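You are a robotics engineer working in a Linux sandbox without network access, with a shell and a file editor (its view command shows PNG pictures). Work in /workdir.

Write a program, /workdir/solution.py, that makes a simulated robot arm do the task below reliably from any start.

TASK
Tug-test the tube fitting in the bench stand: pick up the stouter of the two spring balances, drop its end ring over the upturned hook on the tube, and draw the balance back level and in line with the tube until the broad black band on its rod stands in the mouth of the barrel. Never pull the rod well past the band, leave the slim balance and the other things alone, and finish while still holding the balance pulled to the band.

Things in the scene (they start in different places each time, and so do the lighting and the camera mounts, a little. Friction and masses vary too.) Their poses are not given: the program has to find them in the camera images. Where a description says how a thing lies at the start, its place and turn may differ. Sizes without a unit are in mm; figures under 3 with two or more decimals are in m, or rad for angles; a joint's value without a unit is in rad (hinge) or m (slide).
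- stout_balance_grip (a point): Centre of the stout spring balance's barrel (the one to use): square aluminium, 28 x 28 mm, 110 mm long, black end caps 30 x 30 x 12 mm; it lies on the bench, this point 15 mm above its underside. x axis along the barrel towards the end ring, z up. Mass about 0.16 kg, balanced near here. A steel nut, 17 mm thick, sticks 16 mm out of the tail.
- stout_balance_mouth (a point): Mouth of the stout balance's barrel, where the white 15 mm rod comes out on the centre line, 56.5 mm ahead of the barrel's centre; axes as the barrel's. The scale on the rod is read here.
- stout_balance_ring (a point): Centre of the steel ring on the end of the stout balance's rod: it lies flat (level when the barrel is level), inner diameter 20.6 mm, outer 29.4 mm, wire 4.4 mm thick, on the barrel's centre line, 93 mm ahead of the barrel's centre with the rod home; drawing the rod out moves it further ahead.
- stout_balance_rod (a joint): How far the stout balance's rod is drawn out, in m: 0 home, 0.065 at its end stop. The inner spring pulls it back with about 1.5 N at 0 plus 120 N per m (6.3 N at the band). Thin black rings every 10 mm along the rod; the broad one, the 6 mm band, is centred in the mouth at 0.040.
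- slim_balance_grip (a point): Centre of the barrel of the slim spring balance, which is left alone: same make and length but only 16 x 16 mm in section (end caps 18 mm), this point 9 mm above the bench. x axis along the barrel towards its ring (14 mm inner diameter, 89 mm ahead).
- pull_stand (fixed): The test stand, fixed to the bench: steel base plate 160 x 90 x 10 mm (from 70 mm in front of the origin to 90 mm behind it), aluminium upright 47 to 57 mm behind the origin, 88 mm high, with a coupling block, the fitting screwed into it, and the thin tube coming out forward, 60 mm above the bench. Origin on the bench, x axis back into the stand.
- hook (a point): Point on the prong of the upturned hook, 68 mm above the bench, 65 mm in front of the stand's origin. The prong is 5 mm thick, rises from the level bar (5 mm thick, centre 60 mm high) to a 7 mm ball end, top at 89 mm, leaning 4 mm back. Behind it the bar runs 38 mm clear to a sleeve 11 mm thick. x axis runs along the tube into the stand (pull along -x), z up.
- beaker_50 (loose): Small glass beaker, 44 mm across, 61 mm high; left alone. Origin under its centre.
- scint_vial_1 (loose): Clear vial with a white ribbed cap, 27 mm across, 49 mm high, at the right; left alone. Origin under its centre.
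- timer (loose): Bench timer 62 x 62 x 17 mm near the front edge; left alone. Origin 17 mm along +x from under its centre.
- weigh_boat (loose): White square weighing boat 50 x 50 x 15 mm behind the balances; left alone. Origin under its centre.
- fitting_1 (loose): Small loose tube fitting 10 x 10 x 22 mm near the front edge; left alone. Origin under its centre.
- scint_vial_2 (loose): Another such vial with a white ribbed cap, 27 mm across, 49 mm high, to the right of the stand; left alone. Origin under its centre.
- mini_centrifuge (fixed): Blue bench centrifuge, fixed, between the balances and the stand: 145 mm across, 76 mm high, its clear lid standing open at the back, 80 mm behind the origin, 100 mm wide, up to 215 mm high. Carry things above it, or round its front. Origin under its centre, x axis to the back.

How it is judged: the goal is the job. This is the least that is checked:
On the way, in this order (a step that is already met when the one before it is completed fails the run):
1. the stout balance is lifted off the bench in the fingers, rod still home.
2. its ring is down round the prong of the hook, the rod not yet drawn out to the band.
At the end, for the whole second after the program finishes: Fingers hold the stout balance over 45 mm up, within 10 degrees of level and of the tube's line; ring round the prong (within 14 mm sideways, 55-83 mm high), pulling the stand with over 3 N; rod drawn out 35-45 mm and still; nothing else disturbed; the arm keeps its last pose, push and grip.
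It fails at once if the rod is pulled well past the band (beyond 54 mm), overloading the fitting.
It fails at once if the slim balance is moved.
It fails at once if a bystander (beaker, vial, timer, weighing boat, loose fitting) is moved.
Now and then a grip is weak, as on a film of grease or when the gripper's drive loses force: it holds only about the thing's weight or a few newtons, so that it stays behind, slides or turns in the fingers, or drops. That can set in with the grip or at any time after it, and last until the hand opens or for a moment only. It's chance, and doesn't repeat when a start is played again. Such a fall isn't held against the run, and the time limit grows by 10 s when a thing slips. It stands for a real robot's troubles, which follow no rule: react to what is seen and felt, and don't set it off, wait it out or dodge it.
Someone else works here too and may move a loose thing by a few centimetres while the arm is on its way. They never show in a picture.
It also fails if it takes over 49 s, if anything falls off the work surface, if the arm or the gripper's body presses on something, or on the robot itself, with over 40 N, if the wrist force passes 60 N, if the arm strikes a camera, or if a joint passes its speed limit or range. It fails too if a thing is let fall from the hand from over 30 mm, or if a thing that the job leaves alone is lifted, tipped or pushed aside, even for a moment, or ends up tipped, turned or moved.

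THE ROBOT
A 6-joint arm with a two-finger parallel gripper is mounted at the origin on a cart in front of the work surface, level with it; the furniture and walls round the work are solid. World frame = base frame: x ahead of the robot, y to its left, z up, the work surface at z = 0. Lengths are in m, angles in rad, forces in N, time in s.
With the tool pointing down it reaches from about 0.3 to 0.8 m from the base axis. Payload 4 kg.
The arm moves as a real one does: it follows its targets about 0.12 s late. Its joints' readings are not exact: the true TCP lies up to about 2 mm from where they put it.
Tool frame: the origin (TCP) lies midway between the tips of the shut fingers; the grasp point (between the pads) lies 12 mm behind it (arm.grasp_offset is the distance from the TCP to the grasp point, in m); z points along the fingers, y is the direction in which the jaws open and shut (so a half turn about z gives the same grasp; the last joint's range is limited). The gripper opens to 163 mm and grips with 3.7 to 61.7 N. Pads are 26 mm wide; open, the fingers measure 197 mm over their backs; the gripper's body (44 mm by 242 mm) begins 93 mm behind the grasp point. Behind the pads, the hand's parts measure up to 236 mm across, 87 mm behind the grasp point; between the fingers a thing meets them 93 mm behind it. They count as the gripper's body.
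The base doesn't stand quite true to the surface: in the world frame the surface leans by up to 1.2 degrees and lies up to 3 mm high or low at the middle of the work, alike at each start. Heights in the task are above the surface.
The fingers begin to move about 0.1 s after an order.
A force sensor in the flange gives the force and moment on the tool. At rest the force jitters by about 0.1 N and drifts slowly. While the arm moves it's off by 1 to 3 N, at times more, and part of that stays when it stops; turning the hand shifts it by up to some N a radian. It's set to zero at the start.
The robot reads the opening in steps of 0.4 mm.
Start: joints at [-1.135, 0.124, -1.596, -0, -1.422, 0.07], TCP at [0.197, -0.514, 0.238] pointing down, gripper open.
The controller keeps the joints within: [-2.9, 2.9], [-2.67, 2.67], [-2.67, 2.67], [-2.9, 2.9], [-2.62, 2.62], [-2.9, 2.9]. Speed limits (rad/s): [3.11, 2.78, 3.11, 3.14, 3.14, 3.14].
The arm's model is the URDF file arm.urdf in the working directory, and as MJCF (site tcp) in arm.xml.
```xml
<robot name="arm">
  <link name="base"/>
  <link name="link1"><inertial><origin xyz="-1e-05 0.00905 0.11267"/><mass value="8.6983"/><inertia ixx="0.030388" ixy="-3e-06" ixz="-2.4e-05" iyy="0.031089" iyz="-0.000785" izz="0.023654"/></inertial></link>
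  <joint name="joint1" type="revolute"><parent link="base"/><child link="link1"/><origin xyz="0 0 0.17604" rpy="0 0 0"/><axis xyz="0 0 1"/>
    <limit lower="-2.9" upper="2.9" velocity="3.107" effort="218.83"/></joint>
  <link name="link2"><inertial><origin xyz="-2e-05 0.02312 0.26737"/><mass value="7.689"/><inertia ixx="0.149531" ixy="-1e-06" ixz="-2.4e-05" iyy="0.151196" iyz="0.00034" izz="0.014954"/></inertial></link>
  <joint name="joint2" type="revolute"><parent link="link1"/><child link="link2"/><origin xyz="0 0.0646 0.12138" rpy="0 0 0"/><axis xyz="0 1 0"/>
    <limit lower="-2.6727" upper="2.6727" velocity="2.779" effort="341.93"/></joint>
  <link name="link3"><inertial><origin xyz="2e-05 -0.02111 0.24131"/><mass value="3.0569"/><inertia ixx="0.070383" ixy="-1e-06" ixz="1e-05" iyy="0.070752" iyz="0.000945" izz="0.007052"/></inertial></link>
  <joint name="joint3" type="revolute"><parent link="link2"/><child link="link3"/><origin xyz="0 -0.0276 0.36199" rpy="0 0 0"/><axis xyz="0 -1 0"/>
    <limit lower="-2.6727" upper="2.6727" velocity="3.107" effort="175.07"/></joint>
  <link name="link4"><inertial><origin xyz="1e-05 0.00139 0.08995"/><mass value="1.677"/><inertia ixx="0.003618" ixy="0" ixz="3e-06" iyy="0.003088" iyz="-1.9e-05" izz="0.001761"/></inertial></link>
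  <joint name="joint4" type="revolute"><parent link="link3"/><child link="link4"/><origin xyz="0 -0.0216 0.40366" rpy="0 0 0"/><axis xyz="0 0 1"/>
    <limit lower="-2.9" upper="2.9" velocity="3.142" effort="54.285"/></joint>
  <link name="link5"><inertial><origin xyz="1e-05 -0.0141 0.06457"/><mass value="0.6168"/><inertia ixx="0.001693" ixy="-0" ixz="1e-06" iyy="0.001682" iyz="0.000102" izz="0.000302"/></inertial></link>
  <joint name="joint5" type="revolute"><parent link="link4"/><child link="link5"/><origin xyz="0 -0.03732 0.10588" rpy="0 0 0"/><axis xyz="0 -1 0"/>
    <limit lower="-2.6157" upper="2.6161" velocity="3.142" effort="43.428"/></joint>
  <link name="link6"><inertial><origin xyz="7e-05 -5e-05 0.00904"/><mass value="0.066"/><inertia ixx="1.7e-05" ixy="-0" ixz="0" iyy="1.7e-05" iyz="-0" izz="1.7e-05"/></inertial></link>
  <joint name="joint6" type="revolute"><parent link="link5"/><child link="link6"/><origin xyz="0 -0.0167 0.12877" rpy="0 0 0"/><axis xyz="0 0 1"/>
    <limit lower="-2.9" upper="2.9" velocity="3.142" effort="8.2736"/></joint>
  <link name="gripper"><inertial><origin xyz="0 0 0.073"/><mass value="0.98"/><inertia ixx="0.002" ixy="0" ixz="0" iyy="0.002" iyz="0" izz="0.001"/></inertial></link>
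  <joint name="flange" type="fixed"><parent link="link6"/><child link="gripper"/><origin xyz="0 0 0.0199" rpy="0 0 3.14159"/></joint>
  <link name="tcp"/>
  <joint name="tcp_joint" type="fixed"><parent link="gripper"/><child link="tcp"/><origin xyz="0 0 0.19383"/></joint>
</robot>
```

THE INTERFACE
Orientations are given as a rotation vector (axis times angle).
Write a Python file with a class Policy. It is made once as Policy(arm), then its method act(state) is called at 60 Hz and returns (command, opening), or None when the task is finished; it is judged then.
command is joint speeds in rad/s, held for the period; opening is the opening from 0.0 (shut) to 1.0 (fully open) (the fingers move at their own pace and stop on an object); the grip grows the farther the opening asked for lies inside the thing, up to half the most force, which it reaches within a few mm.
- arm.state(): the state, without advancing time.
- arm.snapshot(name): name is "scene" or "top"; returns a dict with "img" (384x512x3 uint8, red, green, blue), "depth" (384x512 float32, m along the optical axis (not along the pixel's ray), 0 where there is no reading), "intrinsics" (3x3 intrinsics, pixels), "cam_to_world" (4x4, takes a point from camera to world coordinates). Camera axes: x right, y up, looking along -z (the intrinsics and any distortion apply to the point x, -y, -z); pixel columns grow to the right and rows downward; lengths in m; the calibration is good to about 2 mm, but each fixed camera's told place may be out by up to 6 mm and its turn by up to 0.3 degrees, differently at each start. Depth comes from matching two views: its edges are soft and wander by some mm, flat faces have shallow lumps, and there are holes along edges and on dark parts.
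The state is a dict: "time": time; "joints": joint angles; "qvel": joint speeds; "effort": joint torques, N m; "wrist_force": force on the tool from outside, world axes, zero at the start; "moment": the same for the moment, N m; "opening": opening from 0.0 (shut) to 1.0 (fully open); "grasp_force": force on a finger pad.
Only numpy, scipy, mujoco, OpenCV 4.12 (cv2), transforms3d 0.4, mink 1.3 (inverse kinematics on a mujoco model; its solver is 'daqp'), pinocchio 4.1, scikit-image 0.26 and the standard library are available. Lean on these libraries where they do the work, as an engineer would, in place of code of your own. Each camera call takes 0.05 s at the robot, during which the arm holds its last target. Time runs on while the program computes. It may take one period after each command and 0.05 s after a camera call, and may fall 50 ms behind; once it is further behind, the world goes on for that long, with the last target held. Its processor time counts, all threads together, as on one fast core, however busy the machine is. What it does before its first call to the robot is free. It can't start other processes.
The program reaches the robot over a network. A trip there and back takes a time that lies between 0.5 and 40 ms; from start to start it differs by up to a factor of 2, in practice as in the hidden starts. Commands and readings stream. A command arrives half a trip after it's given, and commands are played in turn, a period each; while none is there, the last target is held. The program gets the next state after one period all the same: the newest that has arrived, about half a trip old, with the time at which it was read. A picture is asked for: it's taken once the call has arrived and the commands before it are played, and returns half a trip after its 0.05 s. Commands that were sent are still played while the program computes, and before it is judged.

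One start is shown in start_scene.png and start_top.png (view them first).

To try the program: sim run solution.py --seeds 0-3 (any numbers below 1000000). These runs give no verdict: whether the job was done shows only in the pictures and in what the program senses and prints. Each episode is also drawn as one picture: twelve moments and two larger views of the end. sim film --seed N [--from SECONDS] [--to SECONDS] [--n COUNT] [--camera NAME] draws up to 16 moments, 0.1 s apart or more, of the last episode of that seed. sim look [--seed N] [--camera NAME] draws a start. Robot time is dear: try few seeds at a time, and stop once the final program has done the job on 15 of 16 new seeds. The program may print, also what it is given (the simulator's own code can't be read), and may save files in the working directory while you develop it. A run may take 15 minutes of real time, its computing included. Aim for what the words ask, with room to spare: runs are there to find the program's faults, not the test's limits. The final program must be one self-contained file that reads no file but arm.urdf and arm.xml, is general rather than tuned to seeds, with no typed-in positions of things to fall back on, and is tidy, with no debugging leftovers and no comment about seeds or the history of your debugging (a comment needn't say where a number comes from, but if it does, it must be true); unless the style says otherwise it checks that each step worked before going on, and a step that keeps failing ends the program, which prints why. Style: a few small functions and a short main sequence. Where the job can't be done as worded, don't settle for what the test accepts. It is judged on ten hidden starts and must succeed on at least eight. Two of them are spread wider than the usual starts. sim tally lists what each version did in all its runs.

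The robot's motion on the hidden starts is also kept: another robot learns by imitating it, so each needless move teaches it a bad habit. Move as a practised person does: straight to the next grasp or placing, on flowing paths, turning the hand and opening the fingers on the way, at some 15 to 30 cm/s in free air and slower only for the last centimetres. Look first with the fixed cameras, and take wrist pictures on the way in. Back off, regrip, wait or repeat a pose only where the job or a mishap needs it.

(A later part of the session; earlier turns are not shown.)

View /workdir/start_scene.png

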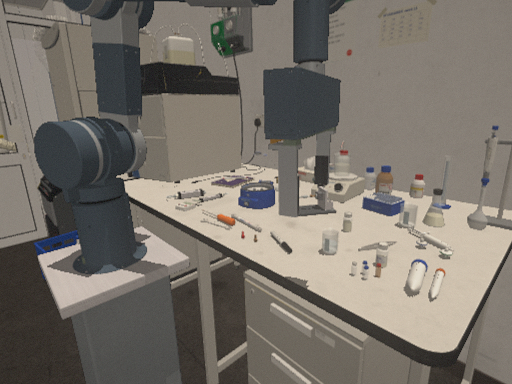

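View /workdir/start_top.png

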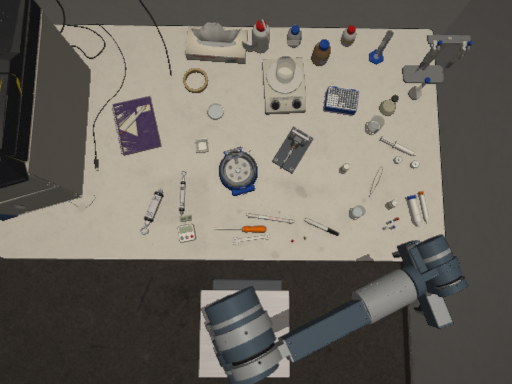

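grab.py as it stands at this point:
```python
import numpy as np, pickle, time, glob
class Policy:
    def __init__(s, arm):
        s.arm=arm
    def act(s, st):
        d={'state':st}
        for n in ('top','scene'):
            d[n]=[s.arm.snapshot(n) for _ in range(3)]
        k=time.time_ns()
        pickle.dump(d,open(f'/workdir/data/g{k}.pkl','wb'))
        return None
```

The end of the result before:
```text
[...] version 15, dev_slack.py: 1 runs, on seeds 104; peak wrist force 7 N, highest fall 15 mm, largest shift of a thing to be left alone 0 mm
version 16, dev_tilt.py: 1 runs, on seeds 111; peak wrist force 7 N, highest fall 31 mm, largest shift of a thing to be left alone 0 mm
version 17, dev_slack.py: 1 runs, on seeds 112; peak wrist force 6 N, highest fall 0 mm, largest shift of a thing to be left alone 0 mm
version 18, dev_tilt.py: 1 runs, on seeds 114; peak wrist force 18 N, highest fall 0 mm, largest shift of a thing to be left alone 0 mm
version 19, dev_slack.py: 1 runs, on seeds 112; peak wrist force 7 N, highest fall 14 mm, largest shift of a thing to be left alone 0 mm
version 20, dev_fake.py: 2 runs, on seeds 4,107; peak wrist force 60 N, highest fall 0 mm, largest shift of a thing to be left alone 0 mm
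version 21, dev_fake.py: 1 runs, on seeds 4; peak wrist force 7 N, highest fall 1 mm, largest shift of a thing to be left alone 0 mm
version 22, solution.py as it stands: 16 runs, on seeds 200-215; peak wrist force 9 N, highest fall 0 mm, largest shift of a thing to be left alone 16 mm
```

```bash
cd /workdir && sim film --seed 207 --from 2.6 --to 5.6 --n 16 --camera scene; cp looks/*207*film* pics/ 2>/dev/null; ls -t looks | head -5; sim film --help
```

```bash
cd /workdir && sim run grab.py --seeds 207,215,211,205; ls -t data/g*.pkl | head -4
```

```text
picture: /workdir/pics/part_18_207.png
215.png
147.png
146.png
145.png
144.png
usage: sim film [-h] [--seed SEED] [--from START] [--to STOP] [--n N]
                [--camera CAMERA]

options:
  -h, --help       show this help message and exit
  --seed SEED
  --from START
  --to STOP
  --n N
  --camera CAMERA
```

```text
seed 207: ran (1.6 s)
  peaks (forces smoothed over 0.04 s; joint_speed as a share of its limit): {'wrist_N': 0.02, 'joint_speed': 0.0}
seed 215: ran (1.61 s)
  peaks (forces smoothed over 0.04 s; joint_speed as a share of its limit): {'wrist_N': 0.02, 'joint_speed': 0.0}
seed 211: ran (1.6 s)
  peaks (forces smoothed over 0.04 s; joint_speed as a share of its limit): {'wrist_N': 0.02, 'joint_speed': 0.0}
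seed 205: ran (1.61 s)
  peaks (forces smoothed over 0.04 s; joint_speed as a share of its limit): {'wrist_N': 0.02, 'joint_speed': 0.0}
4 run
data/g1799222844843386245.pkl
data/g1799222844329269707.pkl
data/g1799222843195092436.pkl
data/g1799222842809041530.pkl
```

View /workdir/pics/part_18_207.png

```bash
cd /workdir && cat t6.py; python -c "
import pickle,glob,cv2,numpy as np
fs=sorted(glob.glob('data/g*.pkl'))[-4:]
print(fs)
im=[pickle.load(open(f,'rb'))['top'][0]['img'] for f in fs]
cv2.imwrite('pics/o.png',cv2.resize(np.vstack([np.hstack(im[:2]),np.hstack(im[2:])])[...,::-1],None,fx=1.8,fy=1.8,interpolation=cv2.INTER_CUBIC))"
```

View /workdir/pics/o.png

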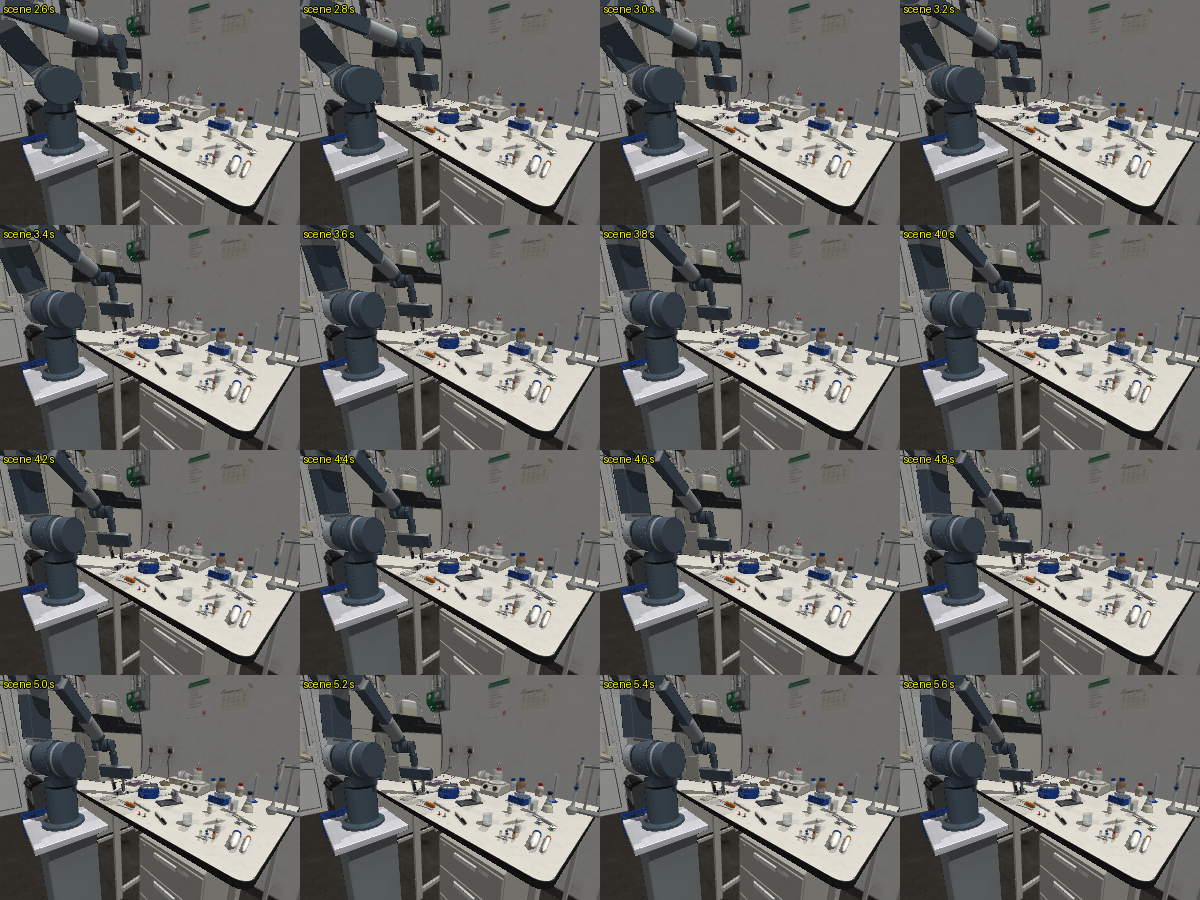

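```text
from solution import *
import solution as S
import pickle,glob,time
np.set_printoptions(precision=3,suppress=True,linewidth=170)
class A:
    grasp_offset=.0115
    def state(s):return s.st
    def snapshot(s,n):return s.shot[n]
rows=[]
_fit=S.fit
def spy(patches,drawing,*a):
    r=_fit(patches,drawing,*a);spy.last=(patches,drawing,r);return r
S.fit=spy
def show():
    P,dr,(p,c)=spy.last;o=[]
    for q in P:
        col,res,w,cc=q.compare(dr(p));h=q.window[0].stop-q.window[0].start
        im=np.hstack([q.seen.reshape(h,-1,3),((q.seen-res)*(.4+.6*q.valid[:,None])).reshape(h,-1,3)]);Z_=np.zeros((75,170,3));im=im[:75,:170];Z_[:im.shape[0],:im.shape[1]]=im;o.append(Z_)
    print('    cost',[(round(q.compare(dr(p))[3]),round(q.bare_cost())) for q in P]);return o
if __name__=='__main__':
  for f in sorted(glob.glob('data/e*.pkl')):
    log,shots,info=pickle.load(open(f,'rb'));D={}
    for tag,c,s,st,g in shots:D.setdefault(tag,({},st))[0][c]=s
    a=A();a.shot,a.st=D['start'];P=Policy(a);t=time.time();P.survey();print(time.time()-t,P.stand,P.balance)
    t=time.time();g=P.plan_grasp();print(time.time()-t);t=time.time();print(P.surroundings.route(P.hand.goal,at_height(g,.12),False),time.time()-t)
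    t=time.time();print(P.surroundings.route(at_height(g,.1),P.hand.unwound(P.ring_at(BALL_X,.112)),True),time.time()-t)
    t=time.time();print(P.surroundings.free_spot(P.ring_at(BALL_X,.112),P.stand[3]),time.time()-t)
    sc=View(D['low'][0]['scene']);t=time.time();P.align_scene(sc);print(time.time()-t,P.offsets,has_moved(P.last_scene,sc,P.balance));o=show();rows.append(np.hstack([o[0],o[0]*0]))
    P.grip=np.array([0,0,.004,0,-LEAN])
    for tag in ('hover','hover10','over','down','end'):
        a.shot,st=D[tag];P.hand.states.append(st);P.hooked=tag=='end';e=P.held();t=time.time();r=P.measure(e)
        print(tag,local(e,r[:3])*1000,np.degrees(r[4]-e[4]),local(P.stand,place(r,(RING_AT,0,0)))*1000,P.drawn(r),time.time()-t);rows.append(np.hstack(show()))
  cv2.imwrite('pics/o.png',cv2.resize(np.clip(np.hstack([np.vstack(rows[:6]),np.vstack(rows[6:])]),0,255).astype('u1')[...,::-1],None,fx=3,fy=3,interpolation=cv2.INTER_NEAREST))
['data/g1799222842809041530.pkl', 'data/g1799222843195092436.pkl', 'data/g1799222844329269707.pkl', 'data/g1799222844843386245.pkl']
```

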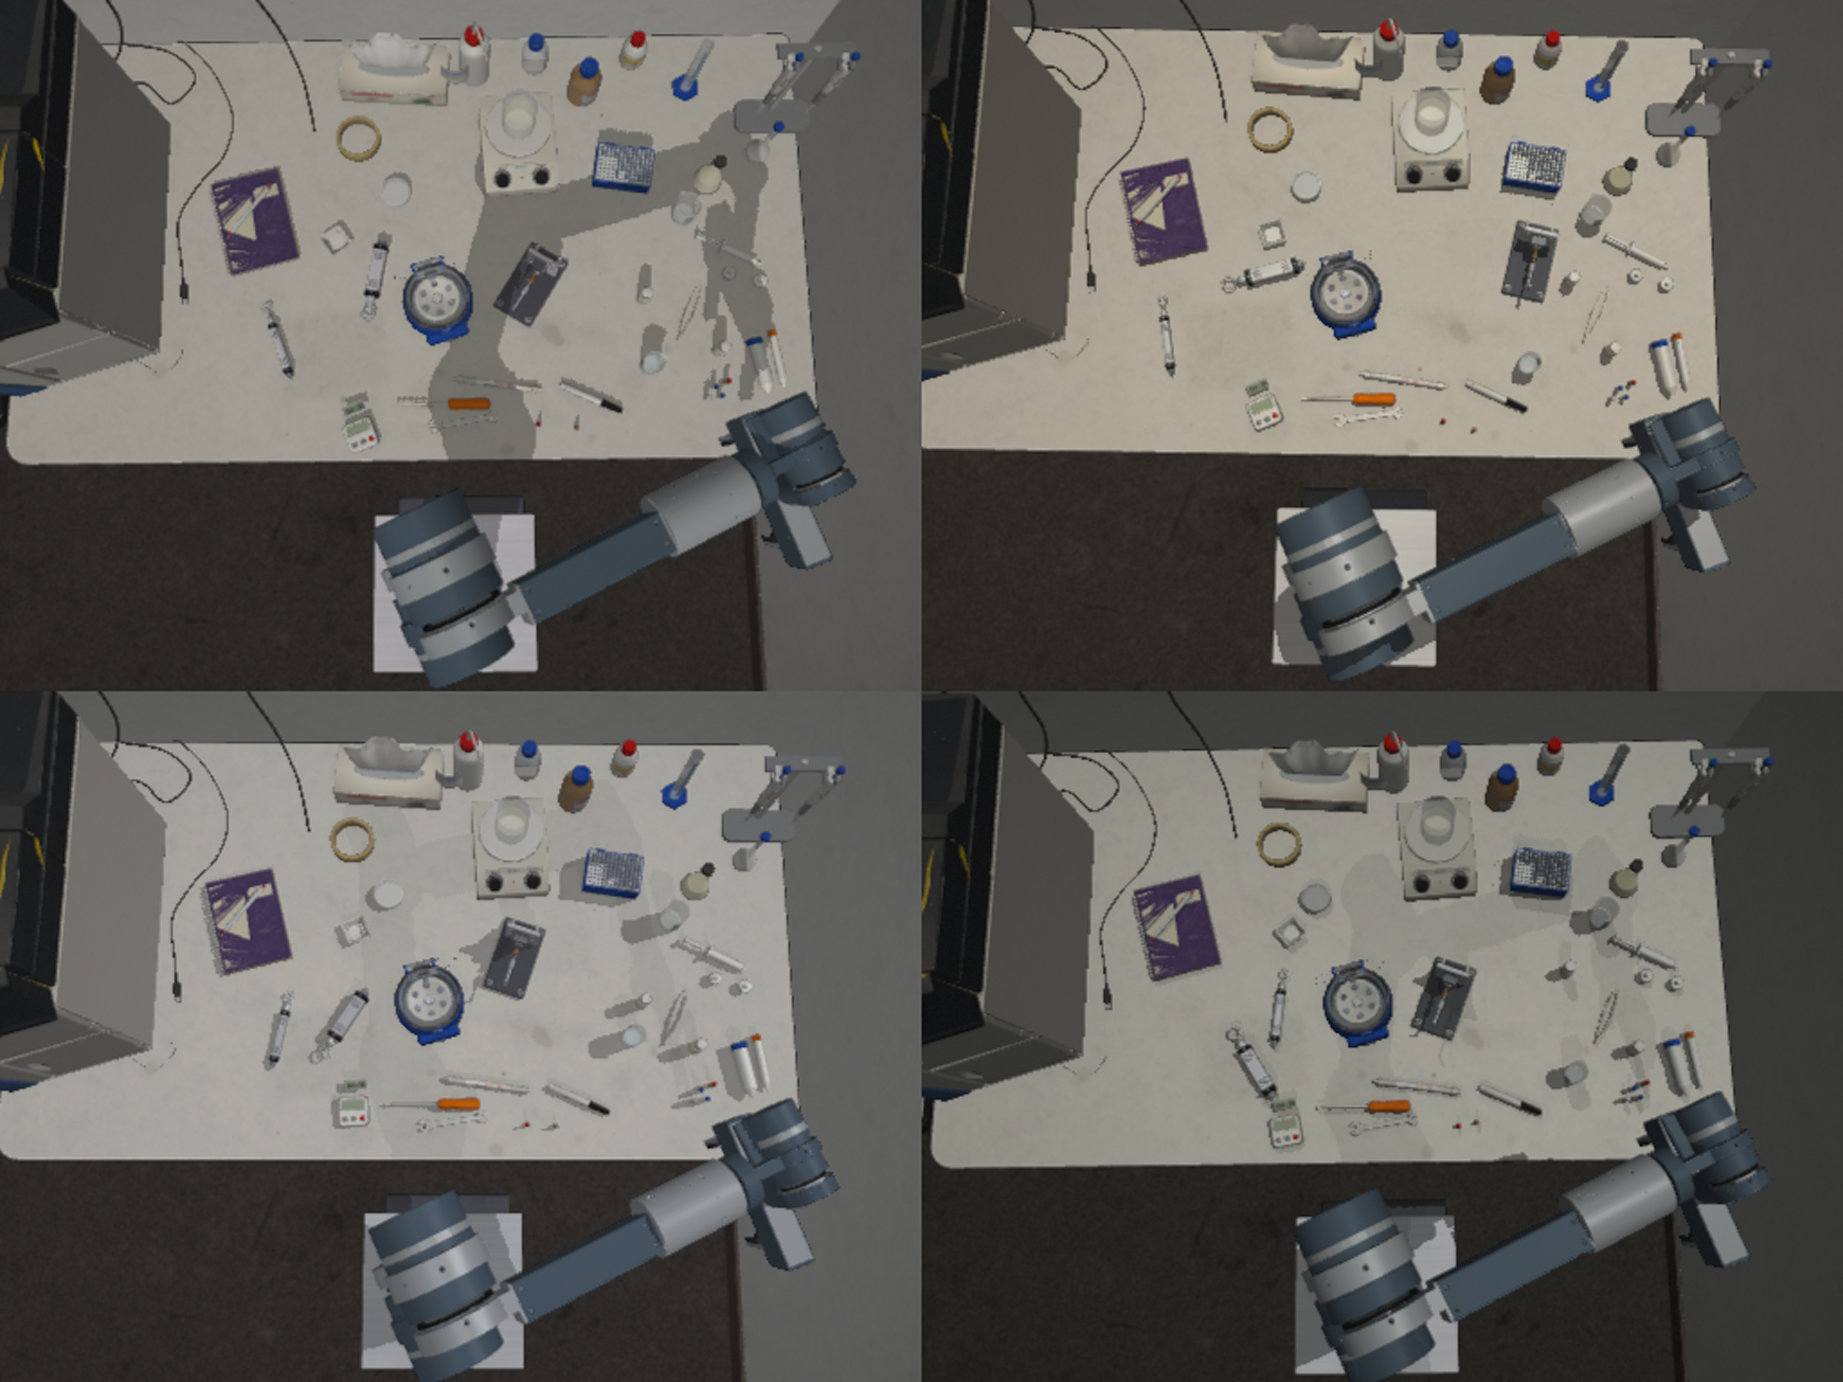

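```bash
cd /workdir && cat solution.py rec.py > dev.py && sim run dev.py --seeds 207,211 ; cat rp.py
```

```text
seed 207: ran (13.21 s, 1.37 s of it while the program computed)
  peaks (forces smoothed over 0.04 s; joint_speed as a share of its limit): {'wrist_N': 6.69, 'joint_speed': 0.27}; upsets: ['stout_balance was moved 16 mm at 3.0 s']
  printed:
      t=0.0 id 2862952 bal [ 0.442  0.236  0.016  0.547 -0.016] stand [ 0.583 -0.148  0.003 -0.352 -0.016] lean -16 half 0.0 wrist 0.03 crowd 0.0
    The balance has been moved.
      t=3.9 id 2862952 bal [ 0.46   0.242  0.017  0.543 -0.016] stand [ 0.583 -0.148  0.003 -0.352 -0.016] lean -16 half 0.0 wrist 0.03 crowd 0.0
      t=8.2 measure (array([ 0.2, -5.1,  0.3]), 'pitch', -0.6, 'ring', array([-62.8,  -4.3, 113.5]), 'drawn', -9.5)
      t=11.5 measure (array([-0.2, -0. ,  1.3]), 'pitch', 1.0, 'ring', array([-112.1,    0.3,   71.6]), 'drawn', 39.8)
    Holding the rod 39.6 mm out with 5.8 N.
seed 211: ran (19.08 s, 1.66 s of it while the program computed)
  peaks (forces smoothed over 0.04 s; joint_speed as a share of its limit): {'wrist_N': 6.79, 'joint_speed': 0.7}; upsets: ['stout_balance was moved 22 mm at 3.3 s']
  printed:
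      t=0.0 id 2862943 bal [0.548 0.197 0.018 2.568 0.014] stand [ 0.667 -0.146  0.005 -0.327 -0.016] lean -14 half 0.0 wrist -2.35 crowd 0.0
    The balance has been moved.
    Mishap: the balance has been moved out of sight.
      t=6.7 id 2862943 bal [0.569 0.205 0.019 2.59  0.014] stand [ 0.667 -0.146  0.005 -0.327 -0.016] lean -14 half 0.0 wrist -2.36 crowd 0.0
      t=14.0 measure (array([-5.1, -5.1,  0.5]), 'pitch', -0.4, 'ring', array([-68.5,  -4.7, 115.1]), 'drawn', -3.8)
      t=17.4 measure (array([ 0.8, -0. ,  1.5]), 'pitch', 2.9, 'ring', array([-112.1,    0.4,   69.1]), 'drawn', 39.7)
    Holding the rod 39.4 mm out with 6.8 N.
seed 207 drawn, picture: /workdir/pics/film_79_207.png
seed 211 drawn, picture: /workdir/pics/film_79_211.png
2 run
import sys
from t6 import *
from plot import plot
def load(i):
    d=pickle.load(open(f'data/r{i}.pkl','rb'));return d
def policy(d):
    a=A();a.shot={n:s for n,s,_ in d['shots'][:2]};a.st=d['shots'][0][2];P=Policy(a);P.survey();return a,P
def track(d,P):
    t=np.array([l[0]['time'] for l in d['log']]);ps=[]
    for l in d['log']:P.hand.states.append(l[0]);ps.append(P.hand.pose())
    return t,np.array(ps)
if __name__=='__main__':
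    rows=[]
    for i in sys.argv[1:]:
        d=load(i);a,P=policy(d);st=d['stand'];log=d['log']
        t,ps=track(d,P);G=lambda k:np.array([l[0][k] for l in log])
        plot(t,[('F',G('wrist_force')@axes(st)),('M',G('moment')@axes(st)),('grip',np.c_[G('grasp_force'),G('opening')*163].clip(0,65)),('pos',np.clip(local(st,ps[:,:3])*1000+[150,0,0],-80,150)),('speed',np.r_[0,np.linalg.norm(np.diff(ps[:,:3],axis=0),axis=1)/np.maximum(np.diff(t),1e-2)])],f'pics/p{i}.png',H=220)
        P.backdrops=d['back'];P.shift=d['shift']
        for m in d['meas']:
            a.shot={n:s for n,s,_ in d['shots'][m['k']:m['k']+2]};P.hand.pose=lambda:m['hand'];P.hooked=m['hooked'];e=m['e'];r=P.measure(e)
            print(m['t'],None if r is None else (local(e,r[:3])*1000,np.degrees(r[4]-e[4]),local(P.stand,place(r,(RING_AT,0,0)))*1000,P.drawn(r)));rows.append(np.hstack(show()))
    while len(rows)%2:rows.append(rows[0]*0)
    n=len(rows)//2
    cv2.imwrite('pics/o.png',cv2.resize(np.clip(np.hstack([np.vstack(rows[:n]),np.vstack(rows[n:])]),0,255).astype('u1')[...,::-1],None,fx=3,fy=3,interpolation=cv2.INTER_NEAREST))
```

```bash
cd /workdir && sim tally | tail -2; sim film --seed 207 --from 3.6 --to 6.6 --n 16 --camera top; sim film --seed 207 --from 0 --to 12 --n 4 --camera top; python -c "
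import pickle,cv2,numpy as np
d=pickle.load(open('data/r2862952.pkl','rb'))
o=[]
for n,s,st in d['shots']:
    print(n,st['time'])
t=[cv2.resize(s['img'][130:250,140:260],None,fx=4,fy=4,interpolation=cv2.INTER_CUBIC) for n,s,st in d['shots'] if n=='top']
cv2.imwrite('pics/o.png',np.hstack(t)[...,::-1])
"; python rp.py 2862952 >/dev/null; python -c "
import pickle,cv2,numpy as np
d=pickle.load(open('data/r2862952.pkl','rb'))
t=[cv2.resize(s['img'][130:250,140:260],None,fx=4,fy=4,interpolation=cv2.INTER_CUBIC) for n,s,st in d['shots'] if n=='top']
cv2.imwrite('pics/o2.png',np.hstack(t)[...,::-1])"
```

View /workdir/pics/o2.png

View /workdir/pics/p2862952.png

```text
version 22, solution.py as it stands: 16 runs, on seeds 200-215; peak wrist force 9 N, highest fall 0 mm, largest shift of a thing to be left alone 16 mm
version 23, dev.py: 2 runs, on seeds 207,211; peak wrist force 7 N, highest fall 0 mm, largest shift of a thing to be left alone 0 mm
picture: /workdir/pics/part_19_207.png
picture: /workdir/pics/part_20_207.png
top 0.05
scene 0.1
scene 3.9417
top 3.9917
scene 8.2083
top 8.2583
scene 11.5583
top 11.6083
```

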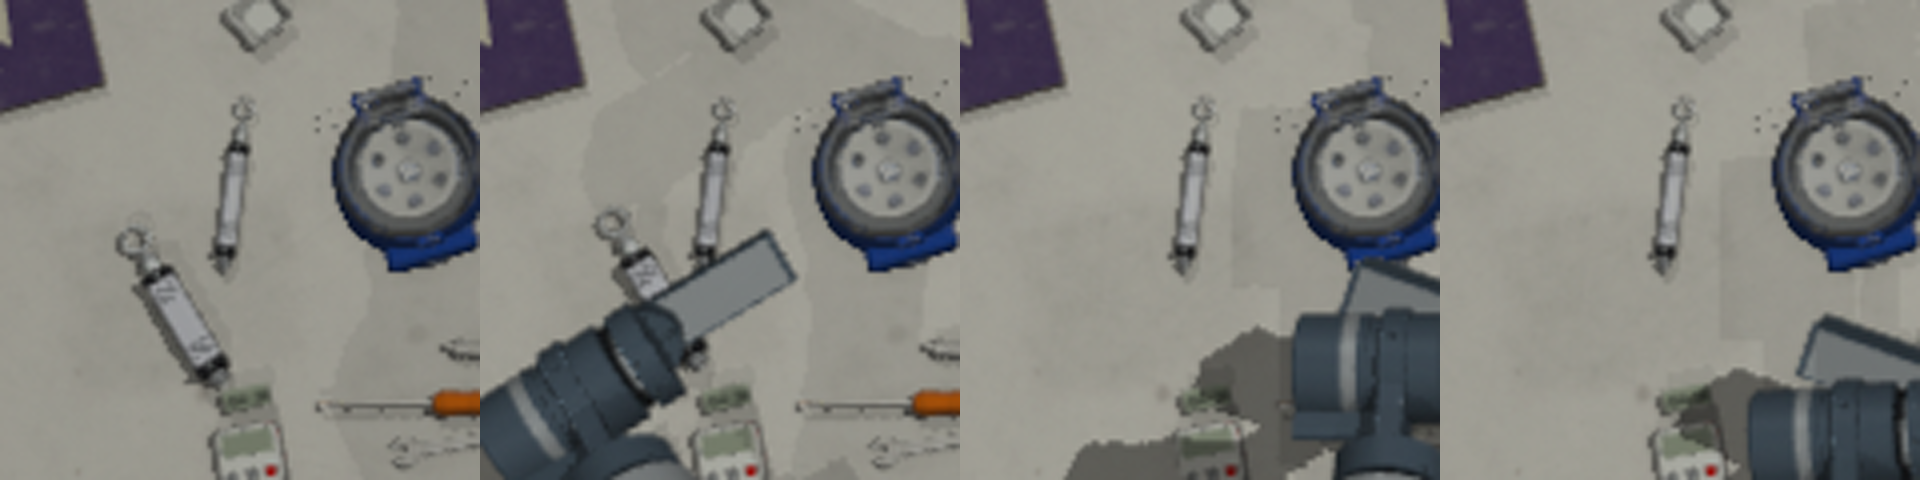

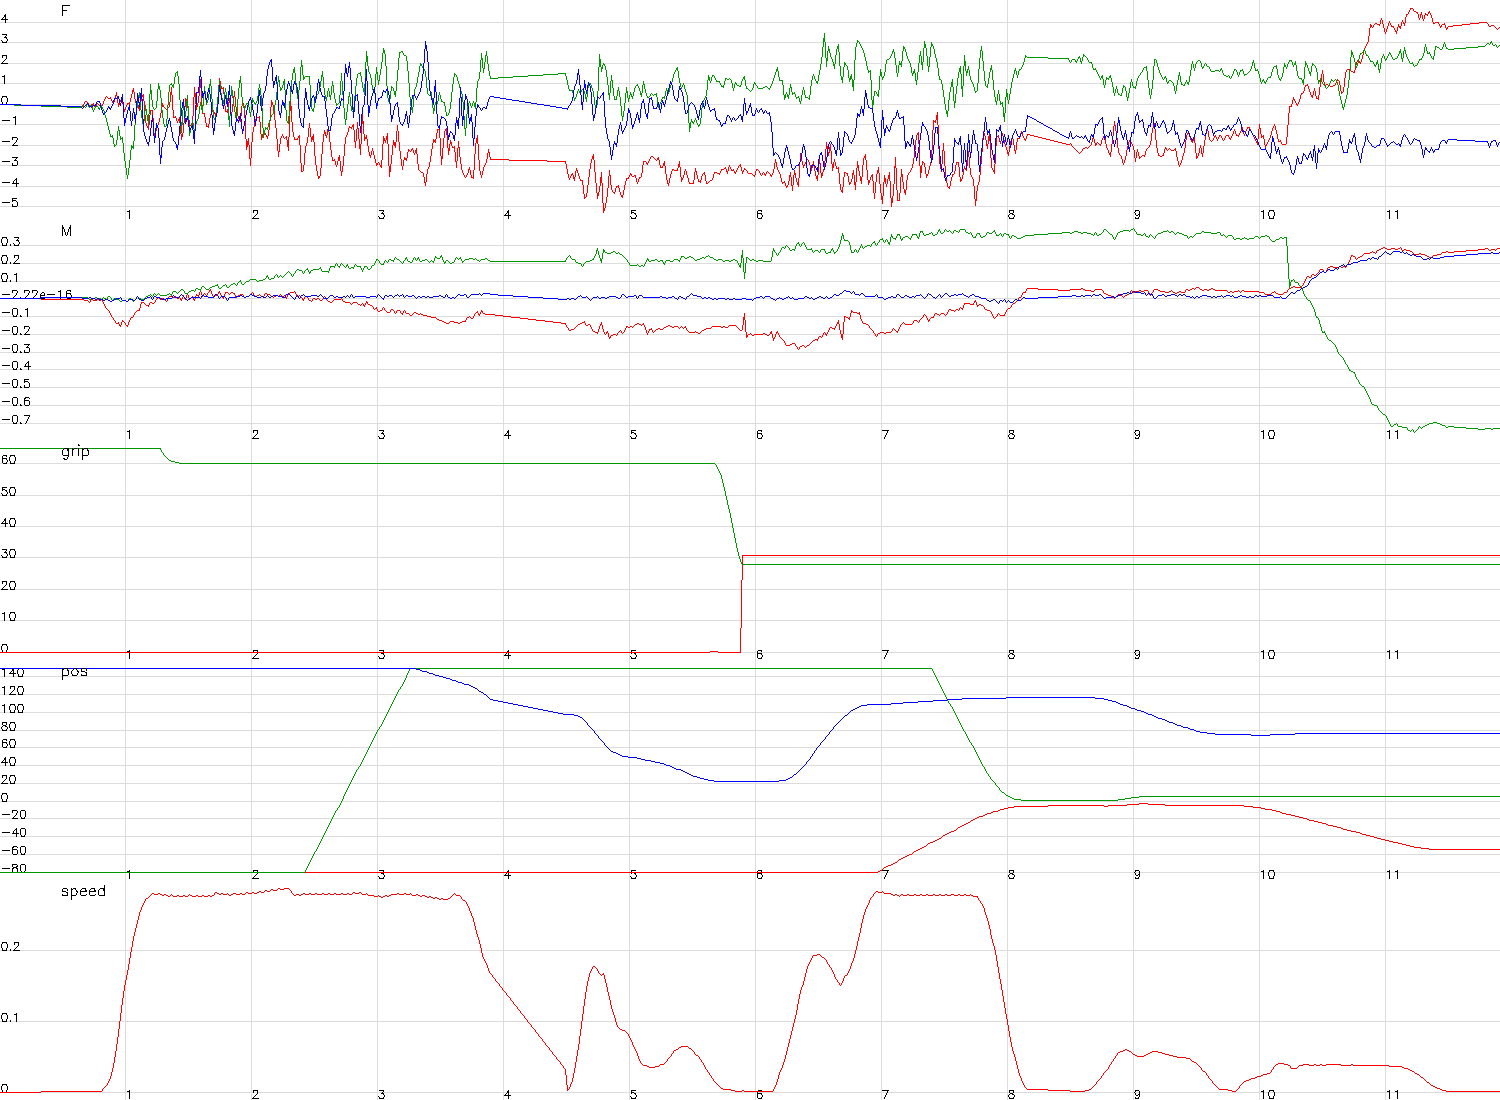

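```bash
cd /workdir && cat > t12.py <<'E'
from t6 import *
o=[]
for k,f in enumerate(sorted(glob.glob('data/g*.pkl'))):
    v=View(pickle.load(open(f,'rb'))['top'][0])
    out=[]
    for n,(x,y,yaw) in zip(range(3),search(v,STOUT_VIEWS,0.022,(.28,.8),(-.02,.56))):
        rough=on_bench(x,y,yaw);patch=Patch(v,corners(rough,(-0.11,0.11),0.02,(0,0.03)))
        patch.valid=patch.cover(([box((-115,115),24,(0,30),DARK,DARK)],rough))[:,DARK]
        pose,cost=min((fit_lying(patch,STOUT,0.015,x,y,yaw+t) for t in (0,np.pi)),key=lambda r:r[1])
        b=patch.bare_cost();s=fit_lying(patch,SLIM,0.009,x,y,pose[YAW])[1]
        out.append(f'({x:.2f},{y:.2f}) {cost/b:.2f} {s/b:.2f} {b:.0f}')
        if n==0:p0=pose
    print(k,' | '.join(out))
    xs=np.arange(p0[0]-.14,p0[0]+.14,CELL)[:70];ys=np.arange(p0[1]-.14,p0[1]+.14,CELL)[:70]
    g,r=v.plan(xs,ys,.01)
    cl=(np.hypot(*np.gradient(g))>0.035)|(g<0.45)|(r>.4)
    o.append(np.hstack([a[::-1,::-1] for a in (g*180,r*80*8+60,cl*255.)]))
cv2.imwrite('pics/o.png',cv2.resize(np.clip(np.vstack([np.hstack(o[i:i+3]) for i in range(2,20,3)]),0,255).astype('u1'),None,fx=3,fy=3,interpolation=cv2.INTER_NEAREST))
E
python t12.py
```

View /workdir/pics/o.png

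```text
0 (0.44,0.25) 0.24 0.42 626 | (0.61,0.04) 0.61 0.77 997 | (0.49,0.18) 0.76 0.33 422
1 (0.43,0.40) 0.32 0.39 726 | (0.61,0.03) 0.70 0.83 908 | (0.52,0.26) 0.90 0.33 405
2 (0.42,0.38) 0.41 0.47 678 | (0.46,0.21) 0.91 0.48 397 | (0.61,0.03) 0.63 0.77 986
3 (0.51,0.41) 0.25 0.36 992 | (0.62,0.04) 0.64 0.77 1026 | (0.56,0.20) 0.65 0.24 610
4 (0.49,0.28) 0.28 0.40 665 | (0.54,0.20) 0.86 0.30 340 | (0.60,0.04) 0.57 0.74 1121
5 (0.44,0.14) 0.35 0.55 521 | (0.51,0.33) 0.87 0.30 371 | (0.61,0.03) 0.57 0.74 1100
6 (0.52,0.31) 0.25 0.38 511 | (0.66,0.22) 0.86 0.31 270 | (0.61,0.03) 0.57 0.76 879
7 (0.57,0.29) 0.32 0.50 637 | (0.61,0.04) 0.63 0.78 1026 | (0.49,0.19) 0.88 0.59 487
8 (0.57,0.35) 0.29 0.50 657 | (0.62,0.04) 0.59 0.75 1106 | (0.44,0.39) 0.91 0.30 428
9 (0.51,0.18) 0.33 0.51 558 | (0.61,0.03) 0.61 0.77 1085 | (0.47,0.37) 0.94 0.29 435
10 (0.54,0.31) 0.33 0.51 460 | (0.51,0.20) 0.93 0.46 305 | (0.56,0.04) 0.57 0.63 1068
11 (0.61,0.22) 0.25 0.49 599 | (0.60,0.03) 0.62 0.75 1014 | (0.54,0.03) 0.61 0.65 1186
12 (0.48,0.25) 0.38 0.50 521 | (0.36,0.33) 0.94 0.63 545 | (0.61,0.03) 0.61 0.76 1108
13 (0.49,0.35) 0.44 0.63 487 | (0.49,0.23) 1.01 0.60 404 | (0.62,0.04) 0.65 0.79 904
14 (0.43,0.31) 0.27 0.44 672 | (0.54,0.38) 0.80 0.33 421 | (0.61,0.04) 0.68 0.82 1003
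15 (0.47,0.29) 0.47 0.55 553 | (0.40,0.38) 0.99 0.35 316 | (0.61,0.04) 0.60 0.77 1014
16 (0.65,0.16) 0.37 0.46 506 | (0.62,0.03) 0.57 0.75 1160 | (0.55,0.02) 0.55 0.61 1291
17 (0.62,0.18) 0.46 0.49 974 | (0.48,0.39) 0.91 0.36 356 | (0.61,0.03) 0.69 0.79 1052
18 (0.55,0.20) 0.30 0.43 656 | (0.61,0.03) 0.70 0.82 927 | (0.55,0.03) 0.62 0.65 1037
19 (0.44,0.24) 0.43 0.58 745 | (0.56,0.19) 0.71 0.30 425 | (0.48,0.16) 1.17 1.01 211
```

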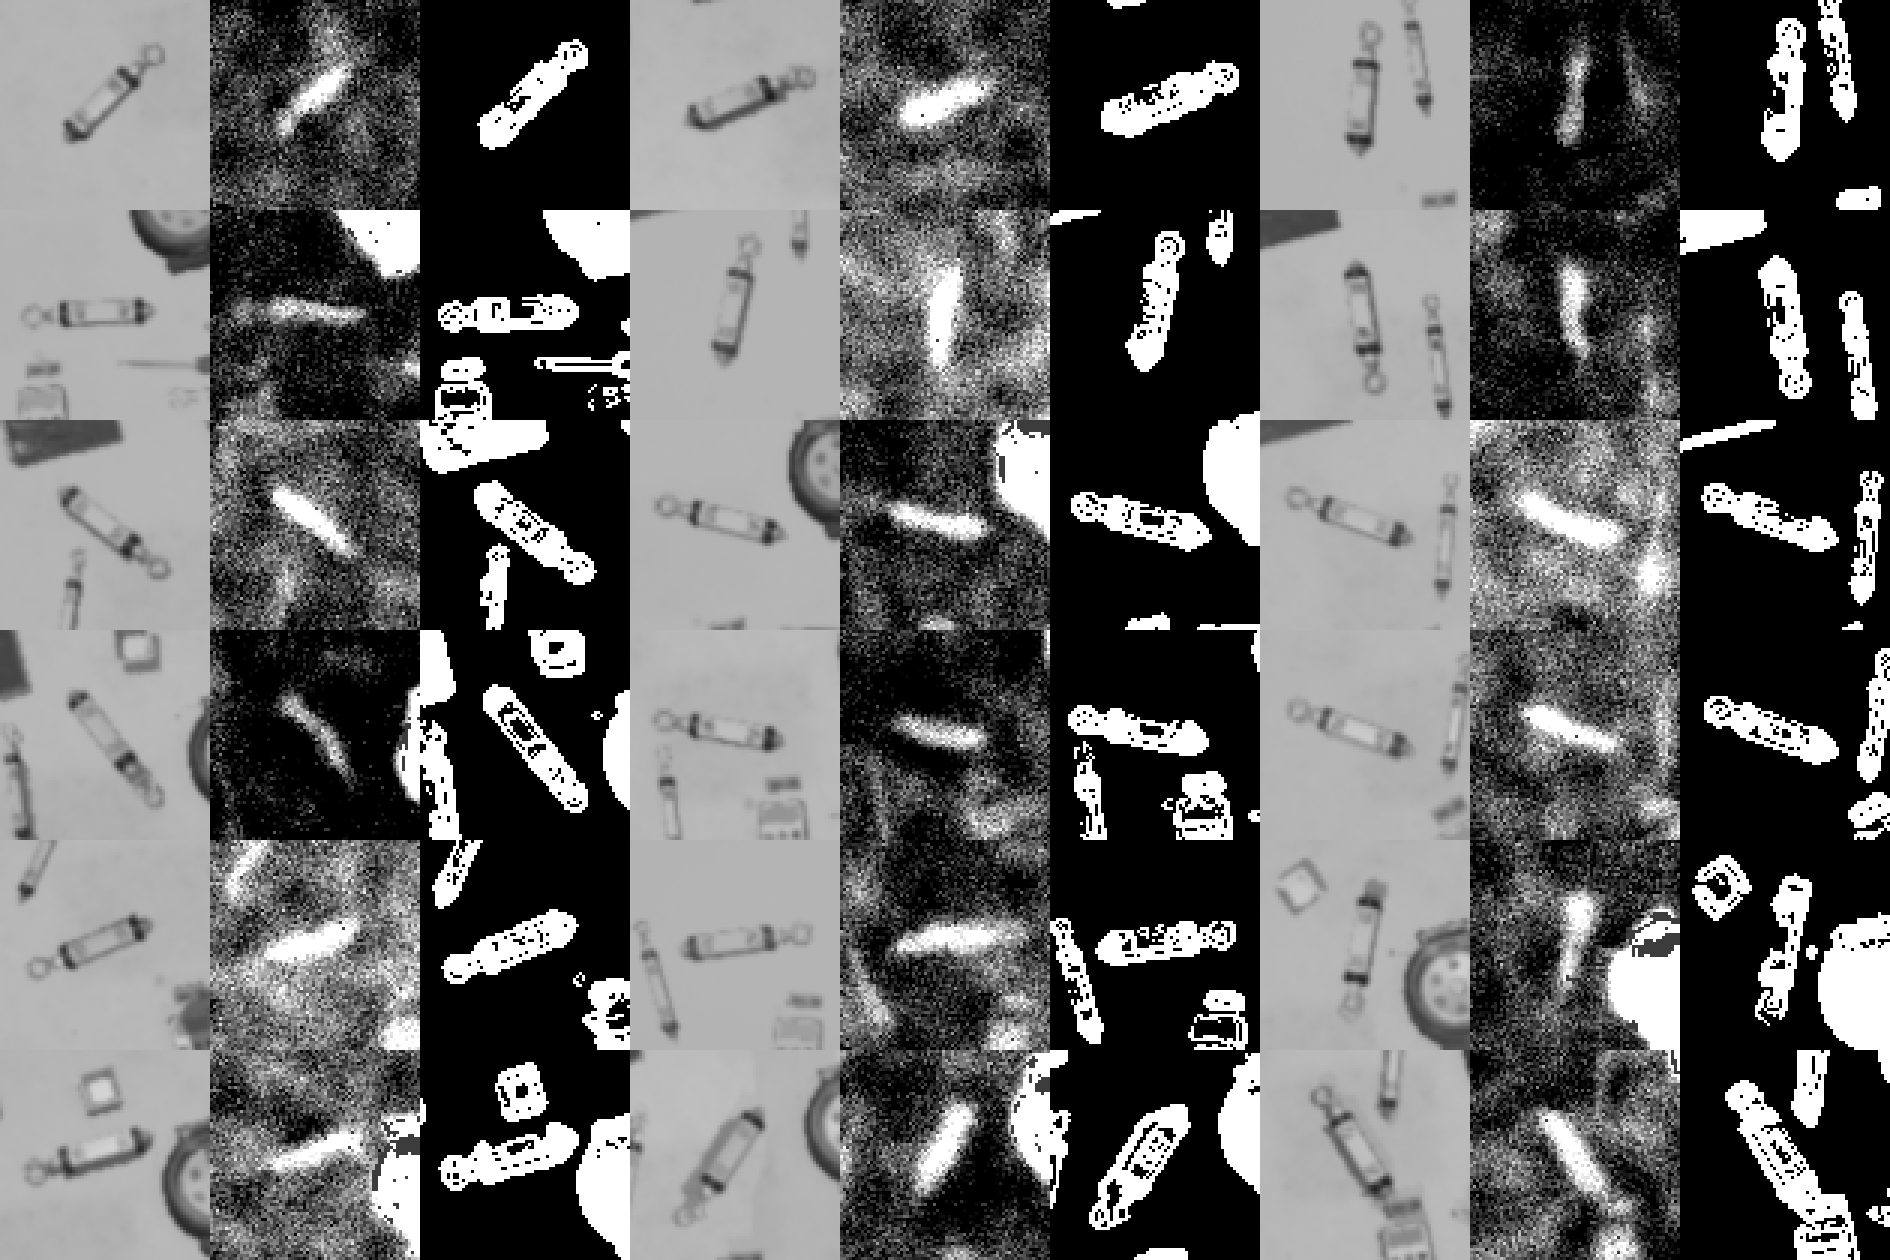

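```bash
cd /workdir && cat > t13.py <<'E'
from t6 import *
o=[]
for k,f in enumerate(sorted(glob.glob('data/g*.pkl'))):
  for j in range(3):
    v=View(pickle.load(open(f,'rb'))['top'][j])
    x,y,yaw=next(search(v,STOUT_VIEWS,0.022,(.28,.8),(-.02,.56)))
    rough=on_bench(x,y,yaw);patch=Patch(v,corners(rough,(-0.11,0.11),0.02,(0,0.03)))
    patch.valid=patch.cover(([box((-115,115),24,(0,30),DARK,DARK)],rough))[:,DARK]
    R=[]
    for t in (0,np.pi):
        r=fit_lying(patch,STOUT,0.015,x,y,yaw+t);R.append((r[1],spy.last))
    spy.last=min(R,key=lambda r:r[0])[1]
    if j==0 or k in(2,15,16,17):print(k,[round(r[0]) for r in R],spy.last[2][0],np.array([x,y,yaw]),round(fit_lying(patch,SLIM,0.009,x,y,yaw)[1]))
    spy.last=min(R,key=lambda r:r[0])[1]
    if j==0:
        import io,contextlib
        with contextlib.redirect_stdout(io.StringIO()):o.append(show()[0][:70,:140])
cv2.imwrite('pics/o.png',cv2.resize(np.clip(np.vstack([np.hstack(o[i:i+4]) for i in range(0,20,4)]),0,255).astype('u1')[...,::-1],None,fx=3.4,fy=3.4,interpolation=cv2.INTER_NEAREST))
E
python t13.py
```

View /workdir/pics/o.png

```text
0 [152, 262] [0.439 0.252 6.192 0.125 0.203] [0.44  0.252 6.152] 262
1 [235, 306] [0.431 0.404 0.422 0.628 0.487] [0.432 0.404 0.393] 277
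2 [280, 346] [ 0.416  0.386  5.488 -0.654  0.215] [0.416 0.384 5.498] 320
2 [286, 343] [ 0.416  0.386  5.488 -0.661  0.216] [0.416 0.384 5.498] 323
2 [276, 356] [ 0.415  0.386  5.482  0.427 -0.042] [0.412 0.384 5.498] 332
3 [248, 402] [ 0.514  0.412  5.098  0.055 -0.569] [0.512 0.412 5.105] 359
4 [183, 272] [ 0.49   0.278  6.186  0.128 -0.076] [0.492 0.276 6.152] 269
5 [244, 180] [0.437 0.138 7.899 0.15  0.157] [0.436 0.136 4.712] 321
6 [127, 177] [ 0.52   0.309  6.074  0.536 -0.085] [0.52  0.308 6.152] 204
7 [204, 294] [ 0.567  0.291  3.307 -0.165  0.147] [0.568 0.288 3.272] 321
8 [190, 324] [ 0.573  0.347  4.045 -0.208  0.037] [0.572 0.348 4.058] 329
9 [185, 271] [ 0.512  0.175  1.321  0.175 -0.051] [0.512 0.176 1.309] 283
10 [153, 242] [0.543 0.309 1.21  0.2   0.127] [0.54  0.312 1.178] 238
11 [211, 149] [ 0.606  0.216  3.802 -0.578 -0.567] [0.608 0.216 0.654] 350
12 [200, 266] [ 0.479  0.25   1.399 -0.096  0.122] [0.476 0.252 1.44 ] 265
13 [216, 284] [ 0.485  0.352  1.22  -0.071  0.051] [0.488 0.352 1.178] 305
14 [181, 293] [0.428 0.306 1.961 0.218 0.192] [0.428 0.308 1.963] 299
15 [262, 308] [ 0.468  0.289  4.849 -0.627  0.616] [0.468 0.288 4.843] 304
15 [263, 309] [ 0.468  0.289  4.849 -0.627  0.618] [0.468 0.288 4.843] 305
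15 [262, 307] [ 0.468  0.289  4.849 -0.627  0.616] [0.468 0.288 4.843] 305
16 [185, 263] [ 0.648  0.158  2.966 -0.66  -0.685] [0.648 0.156 3.011] 231
16 [184, 262] [ 0.648  0.158  2.966 -0.661 -0.685] [0.648 0.156 3.011] 231
16 [185, 262] [ 0.648  0.158  2.966 -0.66  -0.684] [0.648 0.156 3.011] 231
17 [443, 550] [ 0.626  0.185  1.846 -0.023  0.15 ] [0.624 0.184 1.833] 480
17 [331, 446] [ 0.629  0.186  1.846 -0.237  0.122] [0.628 0.188 1.833] 397
17 [330, 445] [ 0.629  0.187  1.846 -0.235  0.118] [0.628 0.188 1.833] 395
18 [194, 245] [0.548 0.197 2.575 0.081 0.68 ] [0.548 0.196 2.618] 300
19 [321, 335] [ 0.442  0.236  0.553 -0.082  0.506] [0.444 0.236 0.524] 428
```

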